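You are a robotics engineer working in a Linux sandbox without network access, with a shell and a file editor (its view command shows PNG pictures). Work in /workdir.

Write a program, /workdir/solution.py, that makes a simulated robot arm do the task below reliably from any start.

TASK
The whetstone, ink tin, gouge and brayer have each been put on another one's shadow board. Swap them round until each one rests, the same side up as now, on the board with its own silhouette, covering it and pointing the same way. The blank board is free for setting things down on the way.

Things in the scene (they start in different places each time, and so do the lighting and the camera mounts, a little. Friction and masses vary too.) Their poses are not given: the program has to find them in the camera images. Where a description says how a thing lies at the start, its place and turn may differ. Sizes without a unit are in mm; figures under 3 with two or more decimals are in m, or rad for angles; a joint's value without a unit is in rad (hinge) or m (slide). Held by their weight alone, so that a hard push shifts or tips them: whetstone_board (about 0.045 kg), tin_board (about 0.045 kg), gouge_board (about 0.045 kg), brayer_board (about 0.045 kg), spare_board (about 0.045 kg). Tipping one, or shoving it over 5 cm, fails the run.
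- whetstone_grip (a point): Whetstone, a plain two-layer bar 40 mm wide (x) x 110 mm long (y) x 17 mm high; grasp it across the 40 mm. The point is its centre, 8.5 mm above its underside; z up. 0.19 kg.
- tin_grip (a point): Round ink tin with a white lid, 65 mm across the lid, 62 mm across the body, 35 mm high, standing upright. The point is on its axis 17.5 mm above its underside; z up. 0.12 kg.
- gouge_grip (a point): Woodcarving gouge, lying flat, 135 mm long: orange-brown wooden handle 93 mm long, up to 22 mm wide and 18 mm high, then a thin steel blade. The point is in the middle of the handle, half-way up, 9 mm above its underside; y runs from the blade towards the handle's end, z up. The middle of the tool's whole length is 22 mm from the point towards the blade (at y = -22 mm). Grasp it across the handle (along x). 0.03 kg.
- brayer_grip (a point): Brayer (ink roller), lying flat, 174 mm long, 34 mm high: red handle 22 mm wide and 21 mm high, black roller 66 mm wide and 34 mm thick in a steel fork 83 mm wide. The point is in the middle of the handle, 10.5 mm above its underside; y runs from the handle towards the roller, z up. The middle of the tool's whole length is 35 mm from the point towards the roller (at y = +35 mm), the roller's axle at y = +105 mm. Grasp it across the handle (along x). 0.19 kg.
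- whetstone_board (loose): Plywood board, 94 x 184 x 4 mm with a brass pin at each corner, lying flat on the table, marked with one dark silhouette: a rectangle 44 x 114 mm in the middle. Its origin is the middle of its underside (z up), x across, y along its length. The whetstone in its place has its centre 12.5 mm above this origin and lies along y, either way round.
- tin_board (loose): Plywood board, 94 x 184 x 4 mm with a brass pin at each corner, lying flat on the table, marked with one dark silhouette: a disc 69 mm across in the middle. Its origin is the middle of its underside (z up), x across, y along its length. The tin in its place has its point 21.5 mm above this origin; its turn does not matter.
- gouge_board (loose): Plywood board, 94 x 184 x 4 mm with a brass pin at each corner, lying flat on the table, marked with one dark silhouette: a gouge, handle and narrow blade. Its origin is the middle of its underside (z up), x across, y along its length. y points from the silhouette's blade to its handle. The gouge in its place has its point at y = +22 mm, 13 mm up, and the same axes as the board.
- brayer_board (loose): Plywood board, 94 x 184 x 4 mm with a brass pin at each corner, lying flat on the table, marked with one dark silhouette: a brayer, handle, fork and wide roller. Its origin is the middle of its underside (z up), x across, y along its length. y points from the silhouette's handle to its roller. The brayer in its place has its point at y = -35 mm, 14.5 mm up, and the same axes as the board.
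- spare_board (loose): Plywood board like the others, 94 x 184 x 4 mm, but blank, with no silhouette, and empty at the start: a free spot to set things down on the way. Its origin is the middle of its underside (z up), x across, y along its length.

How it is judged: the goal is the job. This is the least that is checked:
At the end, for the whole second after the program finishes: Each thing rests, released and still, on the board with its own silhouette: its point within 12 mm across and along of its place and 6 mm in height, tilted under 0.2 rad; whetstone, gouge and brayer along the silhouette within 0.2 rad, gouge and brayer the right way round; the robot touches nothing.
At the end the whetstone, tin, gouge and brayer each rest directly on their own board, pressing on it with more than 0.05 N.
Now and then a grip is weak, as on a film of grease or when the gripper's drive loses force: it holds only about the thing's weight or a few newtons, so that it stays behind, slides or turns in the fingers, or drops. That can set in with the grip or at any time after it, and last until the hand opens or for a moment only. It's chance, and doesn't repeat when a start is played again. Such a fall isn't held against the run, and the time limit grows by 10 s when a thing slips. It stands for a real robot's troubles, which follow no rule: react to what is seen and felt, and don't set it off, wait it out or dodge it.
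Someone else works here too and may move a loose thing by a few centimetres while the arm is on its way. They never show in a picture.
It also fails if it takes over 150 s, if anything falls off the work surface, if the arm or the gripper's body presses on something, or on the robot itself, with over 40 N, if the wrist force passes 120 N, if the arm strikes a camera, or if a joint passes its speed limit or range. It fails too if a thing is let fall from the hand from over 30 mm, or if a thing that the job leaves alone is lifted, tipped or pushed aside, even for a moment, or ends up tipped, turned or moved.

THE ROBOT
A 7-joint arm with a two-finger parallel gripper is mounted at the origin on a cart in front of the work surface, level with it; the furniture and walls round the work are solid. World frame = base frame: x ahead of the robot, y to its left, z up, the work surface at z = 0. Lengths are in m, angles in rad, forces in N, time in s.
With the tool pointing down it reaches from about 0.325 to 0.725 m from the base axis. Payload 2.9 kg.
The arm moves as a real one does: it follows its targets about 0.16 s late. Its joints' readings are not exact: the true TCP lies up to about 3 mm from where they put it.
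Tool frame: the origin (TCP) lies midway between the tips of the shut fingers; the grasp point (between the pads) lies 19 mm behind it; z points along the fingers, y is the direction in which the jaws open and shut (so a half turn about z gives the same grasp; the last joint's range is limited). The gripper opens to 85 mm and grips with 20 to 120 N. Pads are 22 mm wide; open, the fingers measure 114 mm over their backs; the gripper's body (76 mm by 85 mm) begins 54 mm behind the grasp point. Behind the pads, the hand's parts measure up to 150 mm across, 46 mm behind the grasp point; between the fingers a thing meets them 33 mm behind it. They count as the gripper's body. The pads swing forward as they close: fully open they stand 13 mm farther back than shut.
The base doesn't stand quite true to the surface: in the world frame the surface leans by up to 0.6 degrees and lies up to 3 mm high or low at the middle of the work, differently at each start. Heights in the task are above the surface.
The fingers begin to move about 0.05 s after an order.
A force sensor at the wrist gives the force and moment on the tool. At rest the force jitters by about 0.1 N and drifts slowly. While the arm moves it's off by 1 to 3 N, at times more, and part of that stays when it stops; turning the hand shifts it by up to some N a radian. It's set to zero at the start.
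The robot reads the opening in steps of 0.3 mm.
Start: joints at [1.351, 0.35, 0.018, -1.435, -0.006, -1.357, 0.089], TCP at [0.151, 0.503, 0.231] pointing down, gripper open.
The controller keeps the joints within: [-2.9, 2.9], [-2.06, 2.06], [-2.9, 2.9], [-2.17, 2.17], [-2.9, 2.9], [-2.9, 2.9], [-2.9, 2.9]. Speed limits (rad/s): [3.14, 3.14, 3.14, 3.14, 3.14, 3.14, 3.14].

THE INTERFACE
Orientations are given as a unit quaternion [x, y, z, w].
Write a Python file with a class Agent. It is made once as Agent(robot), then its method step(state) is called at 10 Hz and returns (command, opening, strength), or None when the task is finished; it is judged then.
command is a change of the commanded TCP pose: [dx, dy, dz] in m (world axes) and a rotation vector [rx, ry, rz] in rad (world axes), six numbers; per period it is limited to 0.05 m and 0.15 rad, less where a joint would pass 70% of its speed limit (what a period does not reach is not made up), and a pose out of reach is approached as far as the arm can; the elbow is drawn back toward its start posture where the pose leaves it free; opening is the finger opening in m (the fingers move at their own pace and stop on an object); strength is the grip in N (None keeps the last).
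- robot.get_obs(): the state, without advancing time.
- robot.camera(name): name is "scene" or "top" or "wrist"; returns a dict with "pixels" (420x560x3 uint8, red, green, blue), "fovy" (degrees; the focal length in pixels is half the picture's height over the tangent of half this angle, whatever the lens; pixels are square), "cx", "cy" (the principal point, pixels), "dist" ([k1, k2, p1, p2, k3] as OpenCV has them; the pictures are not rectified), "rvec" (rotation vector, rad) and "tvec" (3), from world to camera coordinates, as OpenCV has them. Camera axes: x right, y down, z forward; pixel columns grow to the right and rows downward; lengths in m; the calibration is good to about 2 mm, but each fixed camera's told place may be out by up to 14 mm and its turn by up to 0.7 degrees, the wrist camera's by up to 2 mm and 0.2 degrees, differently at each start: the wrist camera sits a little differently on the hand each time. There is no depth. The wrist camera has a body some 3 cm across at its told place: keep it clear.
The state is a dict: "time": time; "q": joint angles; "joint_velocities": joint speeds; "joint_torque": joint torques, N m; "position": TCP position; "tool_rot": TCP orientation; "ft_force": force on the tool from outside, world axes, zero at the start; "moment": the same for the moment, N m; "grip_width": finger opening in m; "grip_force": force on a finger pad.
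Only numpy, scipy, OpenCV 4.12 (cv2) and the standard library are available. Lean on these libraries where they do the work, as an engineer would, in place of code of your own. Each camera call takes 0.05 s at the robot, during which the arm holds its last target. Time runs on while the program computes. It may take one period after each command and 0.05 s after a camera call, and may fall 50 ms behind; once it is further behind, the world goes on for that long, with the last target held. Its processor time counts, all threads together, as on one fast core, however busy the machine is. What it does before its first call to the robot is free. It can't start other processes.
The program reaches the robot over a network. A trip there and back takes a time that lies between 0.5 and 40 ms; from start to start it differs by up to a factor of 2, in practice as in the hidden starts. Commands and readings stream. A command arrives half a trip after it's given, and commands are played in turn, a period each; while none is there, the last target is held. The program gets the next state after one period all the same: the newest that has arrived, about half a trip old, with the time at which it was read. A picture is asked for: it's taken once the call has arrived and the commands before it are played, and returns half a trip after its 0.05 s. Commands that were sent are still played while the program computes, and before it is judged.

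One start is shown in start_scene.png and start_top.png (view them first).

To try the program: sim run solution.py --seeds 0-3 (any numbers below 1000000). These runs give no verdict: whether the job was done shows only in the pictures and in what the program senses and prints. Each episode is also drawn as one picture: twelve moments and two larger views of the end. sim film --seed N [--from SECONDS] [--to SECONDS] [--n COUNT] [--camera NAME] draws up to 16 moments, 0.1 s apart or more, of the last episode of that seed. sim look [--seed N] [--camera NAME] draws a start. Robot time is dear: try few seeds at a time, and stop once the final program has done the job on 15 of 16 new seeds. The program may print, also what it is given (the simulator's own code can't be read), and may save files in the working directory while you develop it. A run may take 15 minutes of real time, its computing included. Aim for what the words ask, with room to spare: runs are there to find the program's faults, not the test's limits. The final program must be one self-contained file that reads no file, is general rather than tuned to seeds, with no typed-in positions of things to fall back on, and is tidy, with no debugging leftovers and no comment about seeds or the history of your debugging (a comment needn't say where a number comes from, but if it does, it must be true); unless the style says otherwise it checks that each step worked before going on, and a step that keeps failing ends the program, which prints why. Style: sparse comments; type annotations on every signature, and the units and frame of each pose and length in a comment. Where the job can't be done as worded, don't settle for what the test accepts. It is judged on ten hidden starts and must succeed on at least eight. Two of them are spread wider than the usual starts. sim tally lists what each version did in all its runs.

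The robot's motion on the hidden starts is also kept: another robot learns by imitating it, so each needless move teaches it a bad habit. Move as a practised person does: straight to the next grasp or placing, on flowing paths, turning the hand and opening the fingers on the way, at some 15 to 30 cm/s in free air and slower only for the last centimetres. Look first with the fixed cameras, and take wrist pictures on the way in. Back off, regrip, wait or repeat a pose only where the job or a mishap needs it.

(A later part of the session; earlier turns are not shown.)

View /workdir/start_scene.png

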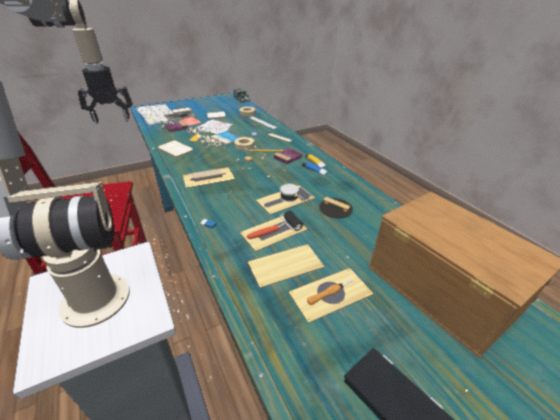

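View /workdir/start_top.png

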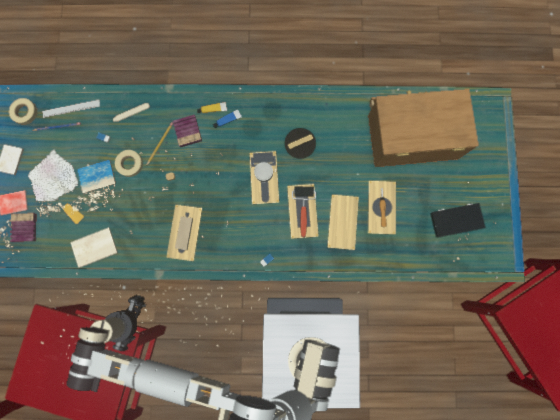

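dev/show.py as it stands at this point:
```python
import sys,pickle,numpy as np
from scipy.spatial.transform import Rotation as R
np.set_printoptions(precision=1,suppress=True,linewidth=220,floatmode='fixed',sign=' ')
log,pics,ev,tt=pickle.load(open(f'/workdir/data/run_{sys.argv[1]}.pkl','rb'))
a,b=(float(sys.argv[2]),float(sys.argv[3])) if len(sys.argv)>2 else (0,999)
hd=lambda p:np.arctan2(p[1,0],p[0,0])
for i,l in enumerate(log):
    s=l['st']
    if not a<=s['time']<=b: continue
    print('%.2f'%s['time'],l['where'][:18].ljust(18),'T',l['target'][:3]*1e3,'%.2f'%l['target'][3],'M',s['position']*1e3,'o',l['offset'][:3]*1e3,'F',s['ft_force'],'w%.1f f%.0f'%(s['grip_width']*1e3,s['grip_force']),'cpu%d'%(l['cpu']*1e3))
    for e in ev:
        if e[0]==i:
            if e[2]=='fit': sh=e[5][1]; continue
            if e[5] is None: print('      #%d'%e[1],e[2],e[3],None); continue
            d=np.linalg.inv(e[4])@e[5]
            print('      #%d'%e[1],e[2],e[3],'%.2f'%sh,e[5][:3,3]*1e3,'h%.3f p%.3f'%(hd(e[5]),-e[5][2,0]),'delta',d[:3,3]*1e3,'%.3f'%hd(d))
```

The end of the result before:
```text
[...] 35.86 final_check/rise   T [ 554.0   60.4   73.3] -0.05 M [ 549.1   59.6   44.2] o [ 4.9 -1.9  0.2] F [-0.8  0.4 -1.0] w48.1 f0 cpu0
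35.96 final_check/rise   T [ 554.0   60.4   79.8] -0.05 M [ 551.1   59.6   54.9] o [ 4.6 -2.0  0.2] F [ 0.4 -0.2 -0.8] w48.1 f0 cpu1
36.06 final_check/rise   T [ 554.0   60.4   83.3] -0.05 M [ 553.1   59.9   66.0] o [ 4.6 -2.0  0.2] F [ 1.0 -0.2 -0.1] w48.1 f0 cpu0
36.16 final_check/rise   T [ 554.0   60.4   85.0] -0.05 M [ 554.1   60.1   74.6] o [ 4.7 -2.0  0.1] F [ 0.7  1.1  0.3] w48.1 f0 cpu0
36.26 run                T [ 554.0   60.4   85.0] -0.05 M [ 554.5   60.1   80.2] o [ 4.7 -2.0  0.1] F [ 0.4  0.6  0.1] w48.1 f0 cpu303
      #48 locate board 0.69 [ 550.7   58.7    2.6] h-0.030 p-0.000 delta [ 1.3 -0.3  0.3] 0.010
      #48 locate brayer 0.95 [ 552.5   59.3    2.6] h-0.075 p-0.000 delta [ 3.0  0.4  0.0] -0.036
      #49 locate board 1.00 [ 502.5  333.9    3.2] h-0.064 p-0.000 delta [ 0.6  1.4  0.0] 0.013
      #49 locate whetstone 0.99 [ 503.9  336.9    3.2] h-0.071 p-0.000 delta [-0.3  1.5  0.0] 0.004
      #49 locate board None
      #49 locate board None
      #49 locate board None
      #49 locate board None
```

```bash
cd /workdir && ls -lt data | head; cat dev/util.py | head -40; cat dev/summ.py; cat dev/dist.py; cat out.txt
```

View /workdir/start_scene.png

```text
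total 367088
-rw-r--r-- 1 agent agent 16770491 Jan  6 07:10 run_9536.pkl
-rw-r--r-- 1 agent agent 16962131 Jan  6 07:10 run_0615.pkl
-rw-r--r-- 1 agent agent 17164410 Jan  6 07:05 run_2981.pkl
-rw-r--r-- 1 agent agent 17682708 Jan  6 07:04 run_4161.pkl
-rw-r--r-- 1 agent agent      448 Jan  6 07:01 boards.npy
-rw-r--r-- 1 agent agent 19507183 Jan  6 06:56 run_3233.pkl
-rw-r--r-- 1 agent agent 17448210 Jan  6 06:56 run_4699.pkl
-rw-r--r-- 1 agent agent 19181072 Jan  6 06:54 run_5087.pkl
-rw-r--r-- 1 agent agent 18305605 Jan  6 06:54 run_5217.pkl
import cv2, numpy as np
def K(c):
    f=210/np.tan(np.radians(c['fovy'])/2); return np.array([[f,0,c['cx']],[0,f,c['cy']],[0,0,1.]])
def proj(c,P):
    return cv2.projectPoints(np.asarray(P,float).reshape(-1,3),np.asarray(c['rvec'],float),np.asarray(c['tvec'],float),K(c),np.asarray(c['dist'],float))[0].reshape(-1,2)
def rect(c,x0,x1,y0,y1,z,res):
    xs=np.arange(x1,x0,-res); ys=np.arange(y1,y0,-res)
    X,Y=np.meshgrid(xs,ys,indexing='ij')
    uv=proj(c,np.stack([X,Y,X*0+z],-1)).reshape(*X.shape,2).astype(np.float32)
    return cv2.remap(c['pixels'],uv[...,0],uv[...,1],cv2.INTER_CUBIC)
import sys,pickle,numpy as np
np.set_printoptions(precision=1,suppress=True,linewidth=220,floatmode='fixed',sign=' ')
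hd=lambda p:np.arctan2(p[1,0],p[0,0])
wrap=lambda a,p:(a+p/2)%p-p/2
for tag in sys.argv[1:]:
    log,pics,ev,tt=pickle.load(open(f'/workdir/data/run_{tag}.pkl','rb'))
    for l in log: l['where']=l['where'].replace('run/','')
    T=lambda i:log[min(i,len(log)-1)]['st']['time']
    print('==',tag,'%.1fs'%T(9999),len(pics),'pics; offset',log[-1]['offset'][:3]*1e3,'nominal',(np.array([.151,.503,.231])-log[0]['st']['position'])*1e3)
    last=None;rel=[];sh=0
    for e in ev:
        if e[2]=='fit': sh=e[5][1]; continue
        cam=pics[e[1]][1]
        if e[5] is None: print('  %.1f #%d'%(T(e[0]),e[1]),cam,e[2],e[3],'NONE',log[min(e[0],len(log)-1)]['where']); last=None; continue
        d=np.linalg.inv(e[4])@e[5]
        if e[2].startswith('held'):
            if sh<.85: print('  %.1f #%d'%(T(e[0]),e[1]),e[2],e[3],'%.2f'%sh,d[:3,3]*1e3,'pitch %.2f'%-d[2,0])
            continue
        if np.linalg.norm(d[:2,3])>.008 and (e[1]>2 or e[3]!='board'): print('  %.1f #%d'%(T(e[0]),e[1]),cam,'JUMP',e[3],'%.2f'%sh,d[:3,3]*1e3,'%.2f'%hd(d),'hand dist %.0f'%(1e3*np.linalg.norm(pics[e[1]][3]['position'][:2]-e[5][:2,3])))
        if e[3]=='board': last=e
        elif last and last[1]==e[1] and (cam=='top' or (e[1]==min([k for k,p in enumerate(pics) if p[0]>max([i for i in range(e[0]) if 'release' in log[i]['where']],default=1e9)],default=-1))):
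            r=np.linalg.inv(last[5])@e[5]; rel.append('%s%s(%.0f,%.0f,%.2f)'%('T:' if cam=='top' else '',e[3][0],r[0,3]*1e3,r[1,3]*1e3,0 if e[3]=='tin' else wrap(hd(r),np.pi)))
    print('  placed',' '.join(rel))
    k=sorted(range(len(log)),key=lambda i:-np.linalg.norm(log[i]['st']['ft_force']))[:4]; print('  force',[('%.1f'%T(i),log[i]['where'][-12:],int(np.linalg.norm(log[i]['st']['ft_force']))) for i in k])
    f0=0
    for i,l in enumerate(log):
        f=l['st']['grip_force']
        if l['where'] in('put','put/travel') or l['where'].startswith('put') and 'release' not in l['where'] or (f0 and l['where'].startswith('recover')):
            if f<.7*f0: print('  %.1f weak'%T(i),'z%.0f'%(l['st']['position'][2]*1e3),' '.join('%.0f/%.0f'%(x['st']['grip_force'],x['st']['grip_width']*1e3) for x in log[i-2:i+8])); f0=-1
            elif f0>=0: f0=max(f0,f)
        else: f0=0


# development only: fake disturbances
_Log=Agent
class Agent(_Log):
    def __init__(s,r):
        super().__init__(r); s.n=0; s.mode=None; s.rng=None; s.cur=None; s.opened=0
    def pick(s,thing,board):
        s.n+=1; s.cur=('pick',thing,board,s.arm.station.copy()); s.fired=False
        s.mode=PLAN[(s.n-1+s.k0)%len(PLAN)] if s.n<=NMAX else None
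        yield from super().pick(thing,board)
    def put(s,thing,board):
        s.cur=('put',thing,board,s.arm.station.copy())
        yield from super().put(thing,board)
        s.cur=None
    def step(s,st):
        if s.rng is None: s.rng=np.random.default_rng(_z.crc32(st['q'].tobytes())); s.k0=0
        if s.cur and s.mode and not s.fired and s.cur[0]==s.mode[0]:
            _,thing,board,p0=s.cur; kind,arg=s.mode[1:]
            if kind=='drop':
                D=np.linalg.norm(board.pose[:2,3]-p0[:2]); d=np.linalg.norm(st['position'][:2]-p0[:2])
                others=[t for t in s.bench.things if t is not thing]
                ahead=st['position'][:2]+s.arm.velocity[:2]*2.2
                if (arg=='on' and d>0.03 and any(abs(ahead[1]-t.pose[1,3])<0.02 and abs(ahead[0]-t.pose[0,3])<.07 for t in others)) or (arg!='on' and d>arg*D):
                    s.fired=True; s.opened=2; print('%.1f FAKE drop'%st['time'],thing.name)
            elif kind=='belief':
                body=thing if s.cur[0]=='pick' else board
                if np.linalg.norm(st['position'][:2]-body.pose[:2,3])<arg and s.unchecked is None:
                    a=s.rng.uniform(0,6.28); body.pose=body.pose@flat_pose(.035*np.cos(a),.035*np.sin(a),0,.2); s.fired=True; print('%.1f FAKE belief'%st['time'],thing.name,'%.1f'%a)
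        r=super().step(st)
        if r is not None and s.opened:
            s.opened-=1; r=(r[0],st['grip_width']+0.004 if s.opened else 0.0,r[2])
        return r
seed 13: ran (37.99 s, 0.49 s of it while the program computed)
  peaks (forces smoothed over 0.04 s; joint_speed as a share of its limit): {'wrist_N': 17.03, 'joint_speed': 0.91}
  printed:
    2.2 FAKE belief brayer 4.7
    11.3 FAKE belief whetstone 0.7
    14.8 FAKE belief gouge 4.9
    21.3 FAKE drop tin
    21.6 s: the tin slipped out of the fingers
    29.0 FAKE drop brayer
    done: every thing lies on its own silhouette
    log 0615
seed 14: ran (35.56 s, 0.59 s of it while the program computed)
  peaks (forces smoothed over 0.04 s; joint_speed as a share of its limit): {'wrist_N': 26.3, 'joint_speed': 0.24}
  printed:
    1.8 FAKE belief gouge 2.3
    10.8 FAKE belief tin 4.2
    14.1 FAKE belief brayer 4.4
    22.2 FAKE drop whetstone
    22.5 s: the whetstone slipped out of the fingers
    done: every thing lies on its own silhouette
    log 9536
seed 13 drawn, picture: /workdir/pics/film_18_13.png
seed 14 drawn, picture: /workdir/pics/film_18_14.png
2 run
```

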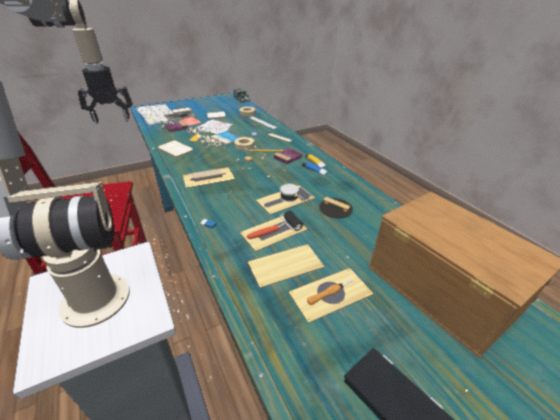

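```bash
cd /workdir && python3 - <<'E'
import pickle,numpy as np,cv2
np.set_printoptions(precision=3,suppress=True,linewidth=200)
log,pics,ev,tt=pickle.load(open('data/run_0615.pkl','rb'))
for l in log:
    t=l['st']['time']
    if 21.1<t<22.2 or 28.8<t<30: print('%.2f'%t,l['where'][-14:],l['st']['joint_velocities'],l['st']['q'][4:],l['st']['moment'])
rows=[]
for tag in('2981','4161'):
    log,pics,ev,tt=pickle.load(open(f'data/run_{tag}.pkl','rb'))
    tops=[cv2.imdecode(p[2]['pixels'],1)[...,::-1] for p in pics if p[1]=='top']
    a,b=tops[0],tops[-1]
    d=np.clip(np.abs(a.astype(int)-b)*3,0,255).astype(np.uint8)
    rows.append(np.hstack([a,b,d]))
cv2.imwrite('m.png',np.vstack(rows))
E
sim film --seed 13 --from 28.9 --to 30.0 --n 12
```

View /workdir/m.png

```text
21.12 put [-0.326 -0.271 -0.101 -0.321  0.001  0.    -0.432] [ 0.031 -0.951  0.234] [ 0.009 -0.055 -0.009]
21.27 put [-0.347 -0.162 -0.076 -0.263  0.035  0.118 -0.375] [ 0.036 -0.946  0.176] [-0.001 -0.021 -0.013]
21.38 put [-0.28  -0.129 -0.073 -0.281  0.04   0.167 -0.413] [ 0.04  -0.933  0.137] [ 0.001 -0.021 -0.017]
21.53 put [-0.165 -0.038 -0.037 -0.194  0.056  0.186 -0.274] [ 0.046 -0.909  0.084] [-0.044 -0.031  0.004]
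21.63 recover/brake [-0.17   0.005 -0.026 -0.188  0.043  0.203 -0.235] [ 0.05  -0.89   0.058] [ 0.003  0.013 -0.019]
21.73 recover/rise [-0.128 -0.044 -0.044 -0.074 -0.001 -0.002 -0.14 ] [ 0.053 -0.879  0.039] [ 0.003  0.051 -0.013]
21.83 recover/rise [-0.042 -0.148 -0.006  0.005 -0.001 -0.173 -0.057] [ 0.053 -0.887  0.03 ] [-0.    -0.034 -0.015]
21.93 recover/rise [-0.011 -0.123 -0.001  0.005  0.005 -0.192 -0.01 ] [ 0.053 -0.905  0.027] [-0.014 -0.004 -0.034]
22.03 recover/rise [-0.004 -0.13  -0.     0.092  0.001 -0.192  0.   ] [ 0.053 -0.925  0.027] [ 0.007 -0.016 -0.014]
22.13 recover/rise [-0.    -0.106  0.     0.085 -0.035 -0.171  0.017] [ 0.05  -0.944  0.027] [ 0.001 -0.022 -0.02 ]
28.86 put [ 0.476 -0.156  0.051 -0.253 -0.03   0.099  0.345] [ 0.    -1.01  -0.038] [ 0.018  0.083 -0.006]
28.96 put [ 0.482 -0.128  0.059 -0.207 -0.036  0.08   0.36 ] [-0.003 -1.001 -0.001] [ 0.027  0.079 -0.015]
29.06 put [ 0.484 -0.103  0.066 -0.155 -0.041  0.069  0.388] [-0.007 -0.994  0.036] [-0.     0.01  -0.016]
29.21 put [ 0.32  -0.055  0.059 -0.034  0.007 -0.04  -0.174] [-0.011 -0.988  0.084] [ 0.234 -0.045  0.006]
29.31 put [ 0.319 -0.079  0.072 -0.016 -0.042 -0.053  0.387] [-0.016 -0.989  0.118] [-0.008  0.07  -0.011]
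29.41 put [ 0.428 -0.059  0.123  0.    -0.051 -0.065  0.37 ] [-0.021 -0.996  0.155] [-0.113  0.046 -0.028]
29.61 put [ 0.113  0.001  0.01   0.032 -0.058 -0.145  0.352] [-0.028 -1.004  0.196] [-0.095 -0.004 -0.011]
29.76 put [ 0.144 -0.034  0.037  0.158 -0.008 -0.192  0.069] [-0.031 -1.026  0.23 ] [ 0.022  0.082 -0.005]
29.86 put [ 0.104 -0.084  0.069  0.239 -0.    -0.303  0.029] [-0.031 -1.051  0.235] [-0.025  0.062  0.004]
29.96 put [-0.009 -0.037  0.025  0.243 -0.021 -0.252  0.175] [-0.033 -1.081  0.233] [-0.046  0.061 -0.015]
picture: /workdir/pics/part_0_13.png
```

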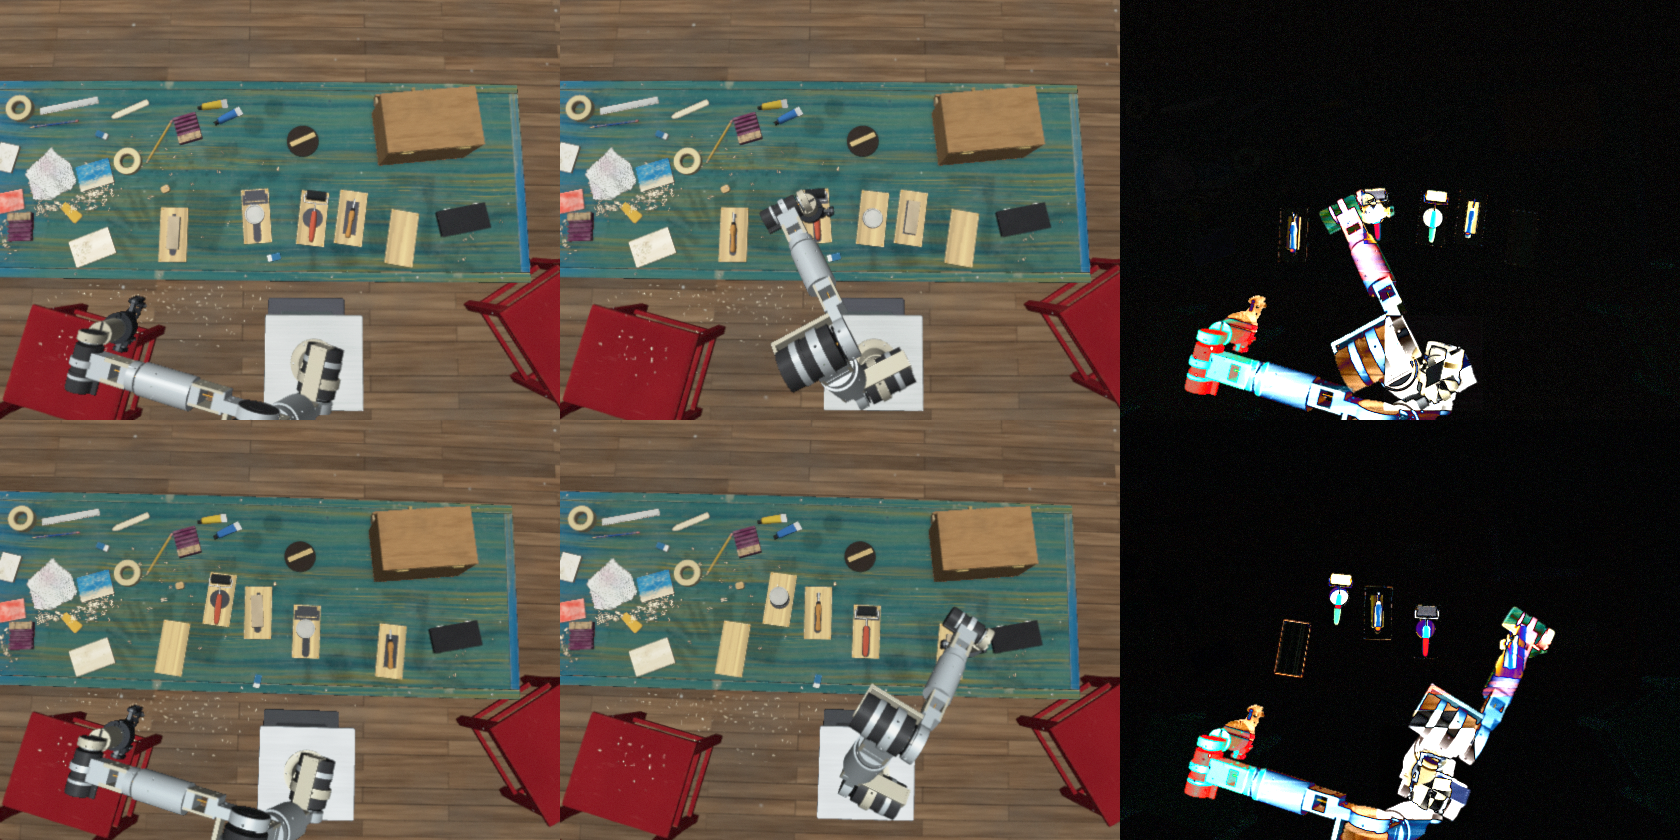

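```bash
cd /workdir && python3 dev/show.py 4161 0 40 | cut -c1-170 | grep -E -B1 -A1 "locate board|close|release" | head -220
```

View /workdir/pics/part_0_13.png

```text
2.16 pick               T [ 512.9  347.6  111.0] 0.10 M [ 459.0  369.9  127.0] o [ 0.1  0.3  2.7] F [ 0.7 -0.0 -0.0] w48.1 f0 cpu137
      #2 locate board 0.63 [ 578.8  316.1    2.7] h-0.119 p-0.000 delta [ -2.8 -10.6  -1.3] -0.008
      #2 locate brayer 0.57 [ 575.2  317.3    2.7] h-0.081 p-0.000 delta [ 1.0  0.5  0.0] 0.001
--
2.62 pick               T [ 564.2  318.8   50.8] -0.08 M [ 540.5  327.6   92.4] o [ 0.1  0.1  2.7] F [-1.1  1.7  0.9] w48.1 f0 cpu112
      #3 locate board 0.83 [ 579.3  316.5    2.7] h-0.118 p-0.000 delta [ 0.4  0.5 -0.0] 0.001
      #3 locate brayer 0.99 [ 576.3  317.7    2.7] h-0.079 p-0.000 delta [ 1.1  0.5  0.0] 0.001
--
2.87 pick               T [ 566.1  318.3   23.3] -0.08 M [ 562.5  317.6   58.8] o [ 0.1 -0.0  2.7] F [-0.9  0.9 -0.9] w48.1 f0 cpu118
      #4 locate board 0.66 [ 579.5  316.4    2.7] h-0.117 p-0.000 delta [ 0.2 -0.1  0.1] 0.001
      #4 locate brayer 0.97 [ 576.3  317.7    2.7] h-0.079 p-0.000 delta [-0.0 -0.0  0.0] -0.000
--
3.22 pick               T [ 566.3  318.5    7.7] -0.08 M [ 567.7  319.0   21.2] o [ 0.7  0.4  2.8] F [-0.6 -0.1 -0.3] w48.1 f0 cpu0
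3.32 pick/close         T [ 566.3  318.5    7.7] -0.08 M [ 567.4  318.5   14.5] o [ 0.9  0.3  2.9] F [-0.2  0.2 -0.1] w48.1 f0 cpu0
3.42 pick/close         T [ 566.3  318.5    8.9] -0.08 M [ 567.2  318.1   10.6] o [ 0.9  0.3  2.9] F [ 0.1  0.2 -0.3] w42.2 f0 cpu0
3.52 pick/close         T [ 566.3  318.5    8.9] -0.08 M [ 567.1  317.9    9.0] o [ 0.9  0.3  2.9] F [-0.4  0.4  0.1] w27.3 f0 cpu0
3.62 put                T [ 566.3  318.5   12.2] -0.08 M [ 566.9  317.9    8.7] o [ 1.0  0.2  3.0] F [-0.8  1.4 11.1] w16.3 f88 cpu95
--
      #7 held91 brayer 1.00 [ 506.8  382.4   63.9] h-0.101 p-0.000 delta [-0.0  0.0  0.0] 0.000
      #7 locate board 0.31 [ 406.5  471.5    2.4] h-0.128 p-0.000 delta [ 1.2  1.0 -1.6] -0.006
4.77 put                T [ 427.0  445.4   64.1] -0.12 M [ 467.9  411.4   70.3] o [ 0.4 -0.6  2.7] F [ 0.7  1.3 -1.8] w16.3 f88 cpu1
--
      #8 held91 brayer 1.00 [ 444.9  439.5   61.2] h-0.104 p-0.001 delta [-0.0 -0.0  0.0] -0.000
      #8 locate board None
5.12 put                T [ 397.8  472.5   34.0] -0.13 M [ 414.8  460.8   63.5] o [ 0.5 -0.5  3.0] F [-0.9 -0.2 -2.0] w16.3 f88 cpu1
--
5.72 put                T [ 397.1  473.1    7.9] -0.13 M [ 399.6  471.6   10.7] o [ 0.9 -0.5  3.2] F [-0.4  0.3 -2.5] w16.3 f88 cpu0
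5.83 put/release        T [ 397.1  473.1    8.5] -0.13 M [ 400.6  470.7    9.0] o [ 0.9 -0.5  3.2] F [ 0.4 -0.4 -2.0] w16.3 f88 cpu0
5.92 pick               T [ 397.1  473.1   12.0] -0.13 M [ 399.2  472.1    8.4] o [ 1.3 -0.8  3.3] F [-0.2  0.3 -0.0] w22.3 f0 cpu13
--
6.42 pick               T [ 404.2  433.7   88.7] -0.13 M [ 396.4  468.4   47.5] o [ 1.1 -1.5  3.2] F [ 0.2  0.4 -0.6] w48.1 f0 cpu122
      #9 locate board 0.58 [ 405.7  470.2    1.3] h-0.127 p-0.000 delta [-0.7 -1.4 -1.1] 0.001
      #9 locate brayer 0.96 [ 408.1  470.5    1.3] h-0.130 p-0.000 delta [ 1.7 -0.7  0.0] -0.002
--
7.78 pick               T [ 469.7   65.6   90.8] -0.12 M [ 460.0  138.1   94.7] o [ 1.6 -1.4  3.7] F [ 0.3  0.3  0.1] w84.9 f0 cpu83
      #10 locate board 0.83 [ 474.4   12.6    3.8] h-0.026 p-0.000 delta [ 1.9 -1.1 -0.2] -0.008
      #10 locate tin 1.00 [ 478.8   15.4    3.8] h0.000 p-0.000 delta [ 0.1 -2.0  0.0] 0.000
--
8.12 pick               T [ 478.7   17.9   50.8] -0.12 M [ 475.0   59.8   89.7] o [ 1.8 -1.4  4.0] F [-0.7  0.0  0.1] w84.9 f0 cpu97
      #11 locate board 0.89 [ 475.6   12.6    4.1] h-0.025 p-0.000 delta [ 1.2 -0.1  0.3] 0.001
      #11 locate tin 1.00 [ 479.7   16.8    4.1] h0.000 p-0.000 delta [ 0.9  1.4  0.0] 0.000
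--
8.47 pick               T [ 479.7   16.8   15.0] -0.12 M [ 480.3   20.5   46.7] o [ 2.1 -1.2  4.1] F [-0.3  0.9 -0.2] w84.9 f0 cpu105
      #12 locate board 0.67 [ 476.3   12.1    4.1] h-0.024 p-0.000 delta [ 0.7 -0.4 -0.0] 0.000
      #12 locate tin 1.00 [ 479.7   17.1    4.1] h0.000 p-0.000 delta [-0.0  0.3  0.0] 0.000
--
8.72 pick               T [ 479.7   17.0    8.1] -0.12 M [ 480.0   16.9   20.6] o [ 2.2 -1.2  4.2] F [-0.1  0.7 -0.1] w84.9 f0 cpu1
8.82 pick/close         T [ 479.7   17.1    8.1] -0.12 M [ 479.5   17.1   13.9] o [ 2.2 -1.2  4.2] F [-0.1  0.3 -0.1] w84.9 f0 cpu0
8.93 pick/close         T [ 479.7   17.1    9.3] -0.12 M [ 479.2   17.5    9.8] o [ 2.2 -1.2  4.2] F [-0.3  0.2 -0.1] w79.3 f0 cpu0
9.03 pick/close         T [ 479.7   17.1    9.3] -0.12 M [ 479.0   17.9    8.2] o [ 2.2 -1.2  4.2] F [-0.1  0.3  0.2] w65.9 f0 cpu0
9.12 put                T [ 479.7   17.1   12.5] -0.12 M [ 480.1   18.0    8.5] o [ 2.3 -1.0  4.2] F [ 0.4 -0.2  9.7] w61.2 f56 cpu44
--
      #15 held39 tin 1.00 [ 538.4  188.4   64.6] h-0.001 p-0.000 delta [ 0.0  0.0  0.0] -0.000
      #15 locate board 0.74 [ 581.2  316.1    3.7] h-0.119 p-0.000 delta [ 1.7 -0.1  0.9] -0.002
10.58 put                T [ 567.2  278.4   64.1] -0.12 M [ 547.9  225.3   69.0] o [ 1.2 -0.5  4.0] F [-0.1 -0.0 -1.6] w61.2 f55 cpu1
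--
      #16 held39 tin 0.97 [ 562.6  268.8   62.6] h0.005 p-0.000 delta [ 0.0  0.0  0.0] -0.000
      #16 locate board 0.62 [ 579.9  316.3    3.0] h-0.119 p-0.000 delta [-1.3  0.1 -0.6] 0.000
10.93 put                T [ 579.4  315.8   33.4] -0.12 M [ 570.1  296.8   60.7] o [ 1.0 -0.5  4.2] F [-0.8  1.4 -0.9] w61.2 f55 cpu0
--
11.53 put                T [ 579.2  316.7    6.9] -0.12 M [ 583.5  315.5   10.5] o [ 0.6 -0.5  4.3] F [ 0.3  0.4 -0.6] w61.2 f55 cpu0
11.63 put/release        T [ 579.2  316.7    7.7] -0.12 M [ 583.5  313.7    8.2] o [ 0.6 -0.5  4.3] F [ 0.1 -0.3 -1.0] w61.2 f55 cpu0
11.73 pick               T [ 579.2  316.7   10.9] -0.12 M [ 581.9  315.5    7.2] o [ 1.1 -0.7  4.3] F [-0.5  0.5  0.3] w66.8 f0 cpu11
--
12.23 pick               T [ 553.2  338.9   85.1] -0.12 M [ 575.3  317.9   43.0] o [ 0.9 -1.6  3.9] F [-0.5 -0.3  0.1] w84.9 f0 cpu72
      #17 locate board 0.97 [ 579.2  316.2    2.6] h-0.118 p-0.000 delta [-0.7 -0.2 -0.5] 0.001
      #17 locate tin 1.00 [ 583.1  314.8    2.6] h0.000 p-0.000 delta [ 3.2 -1.5  0.0] 0.002
--
12.78 pick               T [ 449.4  427.9   91.3] -0.13 M [ 503.5  386.2   92.0] o [ 0.9 -1.5  3.9] F [-0.4  0.6  0.5] w48.1 f0 cpu93
      #18 locate board 0.43 [ 406.1  471.7    1.7] h-0.127 p-0.000 delta [ 0.2  1.5  0.5] -0.000
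      #18 locate brayer None
--
13.13 pick               T [ 403.4  467.5   62.9] -0.13 M [ 441.1  439.5   89.6] o [ 0.9 -1.4  4.0] F [-0.4  0.9  0.2] w48.1 f0 cpu118
      #19 locate board 0.73 [ 405.4  471.1    1.8] h-0.130 p-0.000 delta [-0.6 -0.7  0.0] -0.002
      #19 locate brayer 0.97 [ 407.8  471.3    1.8] h-0.132 p-0.000 delta [-0.3  0.7  0.0] -0.001
13.29 pick               T [ 398.9  471.4   46.4] -0.13 M [ 414.4  463.0   82.9] o [ 0.9 -1.4  4.1] F [-3.7  2.9 -0.2] w48.1 f0 cpu118
      #20 locate board 0.66 [ 405.0  470.6    1.4] h-0.128 p-0.000 delta [-0.3 -0.5 -0.3] 0.002
      #20 locate brayer 0.97 [ 407.8  470.9    1.4] h-0.130 p-0.000 delta [-0.0 -0.4  0.0] 0.001
--
13.54 pick               T [ 397.9  472.1   20.8] -0.13 M [ 401.3  472.2   55.0] o [ 1.1 -1.3  4.2] F [-0.8 -0.5  0.3] w48.1 f0 cpu105
      #21 locate board 0.67 [ 405.3  470.3    1.3] h-0.128 p-0.000 delta [ 0.3 -0.3 -0.2] -0.001
      #21 locate brayer 0.96 [ 407.9  470.5    1.3] h-0.130 p-0.000 delta [ 0.2 -0.4  0.0] 0.000
--
13.89 pick               T [ 397.9  471.9    6.3] -0.13 M [ 399.1  471.8   16.8] o [ 1.4 -1.2  4.3] F [-0.5  0.1  0.6] w48.1 f0 cpu0
13.99 pick/close         T [ 397.9  471.8    6.3] -0.13 M [ 400.2  470.7   10.8] o [ 1.8 -1.4  4.3] F [-0.2  0.2  0.0] w48.1 f0 cpu0
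14.09 pick/close         T [ 397.9  471.8    7.5] -0.13 M [ 401.7  469.1    7.3] o [ 1.8 -1.4  4.3] F [ 1.0 -0.4  0.2] w42.2 f0 cpu0
14.19 pick/close         T [ 397.9  471.8    7.5] -0.13 M [ 400.1  470.5    6.1] o [ 1.8 -1.4  4.3] F [-0.3  0.2  0.0] w27.3 f0 cpu0
14.29 put                T [ 397.9  471.8   10.9] -0.13 M [ 399.4  471.5    6.5] o [ 2.1 -1.5  4.2] F [ 0.2  0.1  7.0] w16.3 f88 cpu87
--
      #24 held91 brayer 0.99 [ 461.3  124.0   63.5] h-0.049 p0.001 delta [ 0.0  0.0  0.0] -0.000
      #24 locate board 0.88 [ 474.6   12.2    3.8] h-0.026 p-0.000 delta [-1.7  0.0 -0.3] -0.002
16.35 put                T [ 463.0   35.7   59.0] -0.04 M [ 457.5   88.8   68.3] o [ 1.5 -2.3  4.1] F [ 0.1  0.5 -1.6] w16.3 f88 cpu0
--
      #25 held91 brayer 1.00 [ 468.9   70.8   62.3] h-0.042 p-0.001 delta [ 0.0  0.0  0.0] 0.000
      #25 locate board 0.61 [ 475.5   12.1    3.7] h-0.025 p-0.000 delta [ 0.9 -0.1 -0.1] 0.001
16.60 put                T [ 466.3   14.0   35.4] -0.03 M [ 464.7   44.1   64.4] o [ 1.6 -2.2  4.3] F [-0.2  0.8 -1.2] w16.3 f88 cpu0
--
17.10 put                T [ 466.7   12.8    8.3] -0.03 M [ 466.4   14.1   14.4] o [ 2.0 -1.9  4.5] F [-0.2  0.3 -2.6] w16.3 f88 cpu0
17.20 put/release        T [ 466.7   12.8    9.7] -0.03 M [ 466.3   14.1   10.2] o [ 2.0 -1.9  4.5] F [-0.7  0.3 -1.4] w16.3 f88 cpu0
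17.30 pick               T [ 466.7   12.8   13.0] -0.03 M [ 466.8   14.1    8.9] o [ 2.0 -1.7  4.5] F [-0.3  0.1 -0.6] w22.3 f0 cpu10
--
17.80 pick               T [ 480.6   45.5   86.4] -0.01 M [ 464.9   16.3   44.7] o [ 0.8 -0.8  4.2] F [-0.8 -0.6  0.3] w48.1 f0 cpu132
      #26 locate board 0.63 [ 476.4   11.9    4.2] h-0.024 p-0.000 delta [ 0.9 -0.1  0.6] 0.001
      #26 locate brayer 0.96 [ 475.6   13.9    4.2] h-0.026 p-0.000 delta [ 0.0  1.8  0.0] -0.001
--
18.15 pick               T [ 513.5  120.9   92.1] 0.03 M [ 485.8   57.2   85.7] o [ 0.7 -0.8  4.0] F [ 0.2 -1.2  1.2] w68.0 f0 cpu110
      #27 locate board 0.81 [ 538.7  180.8    4.8] h0.001 p-0.000 delta [ 3.7 -0.6  0.8] -0.004
      #27 locate whetstone 1.00 [ 542.2  183.8    4.8] h0.064 p-0.000 delta [ 2.9  1.3  0.0] -0.001
--
18.60 pick               T [ 541.3  182.9   47.3] 0.06 M [ 528.5  151.6   82.3] o [ 0.6 -0.8  3.8] F [-0.6 -0.0  1.0] w68.0 f0 cpu108
      #28 locate board 0.88 [ 537.1  181.6    3.8] h-0.000 p-0.000 delta [-1.6  0.8 -0.9] -0.002
      #28 locate whetstone 1.00 [ 540.9  184.5    3.8] h0.065 p-0.000 delta [-1.2  0.8  0.0] 0.000
--
18.85 pick               T [ 541.0  184.3   21.2] 0.06 M [ 538.9  180.7   54.3] o [ 0.5 -0.9  3.9] F [ 0.4  0.7  0.7] w68.0 f0 cpu106
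      #29 locate board 0.83 [ 536.7  181.4    3.4] h0.001 p-0.000 delta [-0.4 -0.2 -0.4] 0.001
      #29 locate whetstone 1.00 [ 540.3  184.2    3.4] h0.063 p-0.000 delta [-0.6 -0.3  0.0] -0.001
--
19.20 pick               T [ 540.3  184.2    6.4] 0.06 M [ 543.7  183.8   18.6] o [ 1.5 -0.9  4.0] F [-0.6  0.9 -0.0] w68.0 f0 cpu0
19.30 pick/close         T [ 540.3  184.2    6.4] 0.06 M [ 542.9  182.3   12.0] o [ 1.8 -1.2  4.0] F [-0.3  0.2  0.3] w68.0 f0 cpu1
19.40 pick/close         T [ 540.3  184.2    7.6] 0.06 M [ 541.8  183.2    8.1] o [ 1.8 -1.2  4.0] F [ 0.1  0.3  0.2] w62.1 f0 cpu0
19.50 pick/close         T [ 540.3  184.2    7.6] 0.06 M [ 540.7  184.8    6.6] o [ 1.8 -1.2  4.0] F [-0.2  0.1  0.1] w47.5 f0 cpu0
19.60 put                T [ 540.3  184.2   11.0] 0.06 M [ 540.6  184.9    7.0] o [ 1.8 -1.1  4.1] F [-0.2  0.5  4.1] w38.3 f65 cpu77
--
      #32 held58 whetstone 1.00 [ 464.9  349.2   65.8] h-0.052 p-0.005 delta [ 0.0  0.0  0.0] -0.000
      #32 locate board 0.53 [ 405.4  471.4    2.1] h-0.127 p-0.000 delta [-0.0  1.1  0.9] 0.002
21.06 put                T [ 423.0  434.9   62.6] -0.10 M [ 446.6  385.5   69.4] o [ 0.7 -1.1  3.7] F [-0.4  0.8 -0.9] w38.3 f65 cpu1
--
      #33 held58 whetstone 1.00 [ 428.7  424.9   63.8] h-0.095 p-0.004 delta [ 0.0  0.0  0.0] -0.000
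      #33 locate board 0.42 [ 404.3  470.9    1.2] h-0.126 p-0.000 delta [-1.0 -0.6 -1.0] 0.001
21.41 put                T [ 405.4  470.9   31.2] -0.12 M [ 415.8  451.0   61.0] o [ 0.8 -1.1  4.1] F [-0.1  1.6 -0.7] w38.3 f65 cpu1
--
22.01 put                T [ 404.7  471.5    4.2] -0.12 M [ 408.1  470.7    6.8] o [ 1.1 -0.8  4.2] F [-0.3  0.5 -1.7] w38.3 f65 cpu0
22.11 put/release        T [ 404.7  471.5    4.3] -0.12 M [ 409.6  468.8    4.8] o [ 1.1 -0.8  4.2] F [ 0.1  0.4 -1.3] w38.3 f65 cpu0
22.21 pick               T [ 404.7  471.5    7.8] -0.12 M [ 408.4  469.6    4.3] o [ 1.8 -1.1  4.2] F [-0.5  0.3  0.2] w44.3 f0 cpu18
--
22.71 pick               T [ 404.2  435.1   87.7] -0.12 M [ 402.2  467.6   42.7] o [ 1.4 -1.9  4.0] F [-0.4  1.1 -0.2] w68.0 f0 cpu94
      #34 locate board 0.77 [ 403.8  470.3    1.0] h-0.126 p-0.000 delta [-0.4 -0.7 -0.2] 0.000
      #34 locate whetstone 1.00 [ 408.2  469.1    1.0] h-0.129 p-0.000 delta [ 4.2 -1.2  0.0] -0.003
--
25.06 pick               T [ 395.8 -225.9   91.8] -0.02 M [ 396.6 -149.0   94.7] o [ 1.6 -1.8  4.4] F [-1.2  0.1 -0.3] w46.0 f0 cpu166
      #35 locate board 1.00 [ 415.6 -280.6    5.2] h-0.104 p-0.000 delta [ 3.8 -2.2  1.2] -0.005
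      #35 locate gouge 0.91 [ 420.1 -277.5    5.2] h-0.019 p-0.000 delta [ 2.4 -2.3  0.0] -0.009
--
25.42 pick               T [ 397.3 -275.0   52.7] -0.02 M [ 397.0 -232.5   87.8] o [ 1.8 -1.8  4.5] F [-0.3 -0.1  0.6] w46.0 f0 cpu131
      #36 locate board 0.89 [ 416.6 -281.0    5.2] h-0.102 p-0.000 delta [ 1.1 -0.3 -0.0] 0.002
      #36 locate gouge 0.88 [ 421.1 -277.4    5.2] h-0.015 p-0.000 delta [ 1.0  0.1  0.0] 0.004
--
25.67 pick               T [ 398.0 -277.2   25.3] -0.02 M [ 396.3 -267.6   61.1] o [ 1.5 -1.6  4.5] F [-0.4  0.9  1.0] w46.0 f0 cpu117
      #37 locate board 0.78 [ 417.0 -281.3    5.3] h-0.101 p-0.000 delta [ 0.4 -0.3  0.1] 0.001
      #37 locate gouge 0.98 [ 421.2 -277.5    5.3] h-0.013 p-0.000 delta [ 0.1 -0.1  0.0] 0.002
--
26.02 pick               T [ 398.2 -277.2    9.8] -0.01 M [ 399.5 -276.7   22.1] o [ 2.1 -1.4  4.7] F [-0.3  0.3 -0.1] w46.0 f0 cpu0
26.12 pick/close         T [ 398.2 -277.2    9.8] -0.01 M [ 398.8 -276.3   15.0] o [ 2.2 -1.3  4.6] F [ 0.3 -0.1 -0.3] w46.0 f0 cpu1
26.22 pick/close         T [ 398.2 -277.2   11.0] -0.01 M [ 398.5 -275.8   10.9] o [ 2.2 -1.3  4.6] F [-0.1 -0.1  0.1] w40.1 f0 cpu0
26.32 pick/close         T [ 398.2 -277.2   11.0] -0.01 M [ 398.3 -275.8    9.4] o [ 2.2 -1.3  4.6] F [-0.2  0.1  0.2] w25.2 f0 cpu0
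26.42 put                T [ 398.2 -277.2   14.5] -0.01 M [ 398.0 -276.1    9.1] o [ 2.1 -1.1  4.4] F [ 0.1  0.3  3.2] w13.4 f39 cpu83
--
      #40 held82 gouge 1.00 [ 509.3   70.5   66.1] h-0.009 p-0.003 delta [-0.0  0.0  0.0] 0.000
      #40 locate board 0.81 [ 538.0  180.7    4.9] h0.003 p-0.000 delta [ 1.3 -0.6  1.5] 0.003
28.47 put                T [ 509.0  159.3   59.6] 0.01 M [ 494.9  110.2   69.6] o [ 1.8 -0.2  4.3] F [-0.9 -0.4  1.0] w13.4 f39 cpu0
--
      #41 held82 gouge 1.00 [ 523.7  131.9   64.3] h0.003 p-0.007 delta [ 0.0  0.0  0.0] -0.000
      #41 locate board 0.60 [ 536.5  181.2    4.0] h0.002 p-0.000 delta [-1.4  0.5 -0.9] -0.002
28.73 put                T [ 513.8  180.4   35.1] 0.01 M [ 506.6  157.6   62.1] o [ 1.7 -0.2  4.5] F [-0.1  1.4  0.1] w13.4 f39 cpu1
--
29.32 put                T [ 513.6  181.6    7.3] 0.01 M [ 515.5  181.4    9.6] o [ 1.5 -0.4  4.5] F [-0.0  0.4 -0.3] w13.4 f39 cpu0
29.43 put/release        T [ 513.6  181.6    7.3] 0.01 M [ 515.3  180.3    7.5] o [ 1.5 -0.4  4.5] F [-0.6  0.7  0.7] w13.4 f39 cpu1
29.52 pick               T [ 513.6  181.6   10.7] 0.01 M [ 515.4  179.3    6.9] o [ 1.8 -0.8  4.4] F [-0.3  0.5  0.5] w19.3 f0 cpu10
--
30.02 pick               T [ 500.3  217.8   84.4] -0.01 M [ 509.4  184.2   43.3] o [ 0.8 -1.6  4.1] F [ 0.4  0.4 -0.3] w46.0 f0 cpu111
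      #42 locate board 0.77 [ 535.8  181.2    3.3] h0.001 p-0.000 delta [-0.7 -0.0 -0.7] -0.000
      #42 locate gouge 0.95 [ 538.4  179.0    3.3] h0.002 p-0.000 delta [ 1.9 -2.2  0.0] 0.001
--
30.88 pick               T [ 424.1  427.3   86.4] -0.11 M [ 448.9  360.8   91.1] o [ 0.7 -1.6  4.0] F [ 0.7  0.4 -1.2] w68.0 f0 cpu135
      #43 locate board 0.71 [ 405.1  471.0    2.4] h-0.125 p-0.000 delta [ 1.2  0.9  1.4] 0.000
      #43 locate whetstone 0.55 [ 409.5  469.9    2.4] h-0.124 p-0.000 delta [ 1.2  0.9  0.0] 0.004
--
31.23 pick               T [ 409.7  468.1   46.3] -0.13 M [ 419.6  439.6   82.6] o [ 0.7 -1.6  4.1] F [ 0.9  1.5  1.0] w68.0 f0 cpu109
      #44 locate board 0.86 [ 404.0  470.7    1.5] h-0.126 p-0.000 delta [-1.1 -0.4 -0.9] -0.000
      #44 locate whetstone 1.00 [ 408.4  469.1    1.5] h-0.129 p-0.000 delta [-1.0 -0.9  0.0] -0.004
--
31.48 pick               T [ 408.6  469.3   19.4] -0.13 M [ 409.8  466.1   54.2] o [ 0.6 -1.6  4.2] F [-0.5  0.7  0.9] w68.0 f0 cpu97
      #45 locate board 0.81 [ 403.7  470.4    1.1] h-0.125 p-0.000 delta [-0.2 -0.4 -0.4] 0.001
      #45 locate whetstone 1.00 [ 408.2  469.3    1.1] h-0.128 p-0.000 delta [-0.2  0.2  0.0] 0.000
--
31.82 pick               T [ 408.2  469.3    4.1] -0.13 M [ 410.3  470.9   16.1] o [ 1.3 -0.9  4.3] F [ 0.1 -0.3  0.1] w68.0 f0 cpu1
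31.93 pick/close         T [ 408.2  469.3    4.1] -0.13 M [ 410.8  469.2    9.3] o [ 1.6 -1.0  4.3] F [-0.2 -0.8  0.2] w68.0 f0 cpu0
32.02 pick/close         T [ 408.2  469.3    5.3] -0.13 M [ 411.9  467.4    5.5] o [ 1.6 -1.0  4.3] F [ 0.1 -0.2  0.1] w62.1 f0 cpu0
32.12 pick/close         T [ 408.2  469.3    5.3] -0.13 M [ 410.1  468.5    4.1] o [ 1.6 -1.0  4.3] F [-0.1  0.4  0.2] w47.5 f0 cpu0
32.23 put                T [ 408.2  469.3    8.7] -0.13 M [ 409.3  469.4    4.4] o [ 1.8 -1.0  4.3] F [ 0.1 -0.6  5.9] w38.3 f66 cpu73
--
      #48 held57 whetstone 1.00 [ 415.4 -166.7   65.5] h-0.099 p-0.005 delta [ 0.0  0.0  0.0] 0.000
      #48 locate board 0.84 [ 415.5 -280.7    5.1] h-0.104 p-0.000 delta [-1.5  0.5 -0.2] -0.003
35.28 put                T [ 416.9 -257.0   58.5] -0.11 M [ 416.8 -203.2   68.9] o [ 2.1 -2.0  4.9] F [-1.4 -0.8 -2.0] w38.3 f65 cpu0
--
      #49 held57 whetstone 1.00 [ 416.1 -223.7   64.0] h-0.098 p-0.008 delta [-0.0  0.0  0.0] -0.000
      #49 locate board 0.56 [ 416.2 -280.9    5.2] h-0.103 p-0.000 delta [ 0.7 -0.1  0.1] 0.001
35.53 put                T [ 417.2 -279.2   35.2] -0.10 M [ 415.0 -252.1   61.9] o [ 1.9 -2.0  5.1] F [-1.4 -1.3 -0.4] w38.3 f65 cpu0
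--
36.03 put                T [ 417.4 -280.4    8.0] -0.10 M [ 420.0 -280.0   14.5] o [ 1.7 -1.6  5.2] F [ 0.1  0.5 -1.6] w38.3 f65 cpu2
36.13 put/release        T [ 417.4 -280.4    9.3] -0.10 M [ 419.2 -279.3    9.8] o [ 1.7 -1.6  5.2] F [-0.1  0.4 -2.4] w38.3 f65 cpu0
36.23 final_check/rise   T [ 417.4 -280.4   12.2] -0.10 M [ 419.0 -279.2    8.1] o [ 2.0 -1.4  5.1] F [ 0.2  0.2  0.5] w44.3 f0 cpu0
--
37.13 run                T [ 417.4 -280.4   85.0] -0.10 M [ 417.7 -280.4   78.1] o [ 0.9 -0.4  4.5] F [ 0.1  0.9  0.6] w68.0 f0 cpu289
      #50 locate board 0.90 [ 417.0 -280.8    5.1] h-0.101 p-0.000 delta [ 0.8  0.1 -0.1] 0.001
      #50 locate whetstone 0.99 [ 418.3 -278.7    5.1] h-0.110 p-0.000 delta [ 1.8  2.3  0.0] -0.007
      #51 locate board 1.00 [ 580.5  315.6    2.6] h-0.114 p-0.000 delta [ 1.3 -0.4  0.0] 0.004
      #51 locate tin 1.00 [ 586.4  315.2    2.6] h0.000 p-0.000 delta [ 3.2  0.4  0.0] 0.000
      #51 locate board 1.00 [ 535.8  181.0    3.3] h0.003 p-0.000 delta [ 0.0 -0.2  0.0] 0.002
      #51 locate gouge 0.94 [ 538.2  179.0    3.3] h0.029 p-0.000 delta [-0.3  0.1  0.0] 0.026
      #51 locate board 0.91 [ 474.5   12.8    4.2] h-0.018 p-0.000 delta [-1.9  0.8  0.0] 0.006
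      #51 locate brayer 0.99 [ 471.8   13.7    4.2] h-0.010 p-0.000 delta [-3.7 -0.3  0.0] 0.016
```

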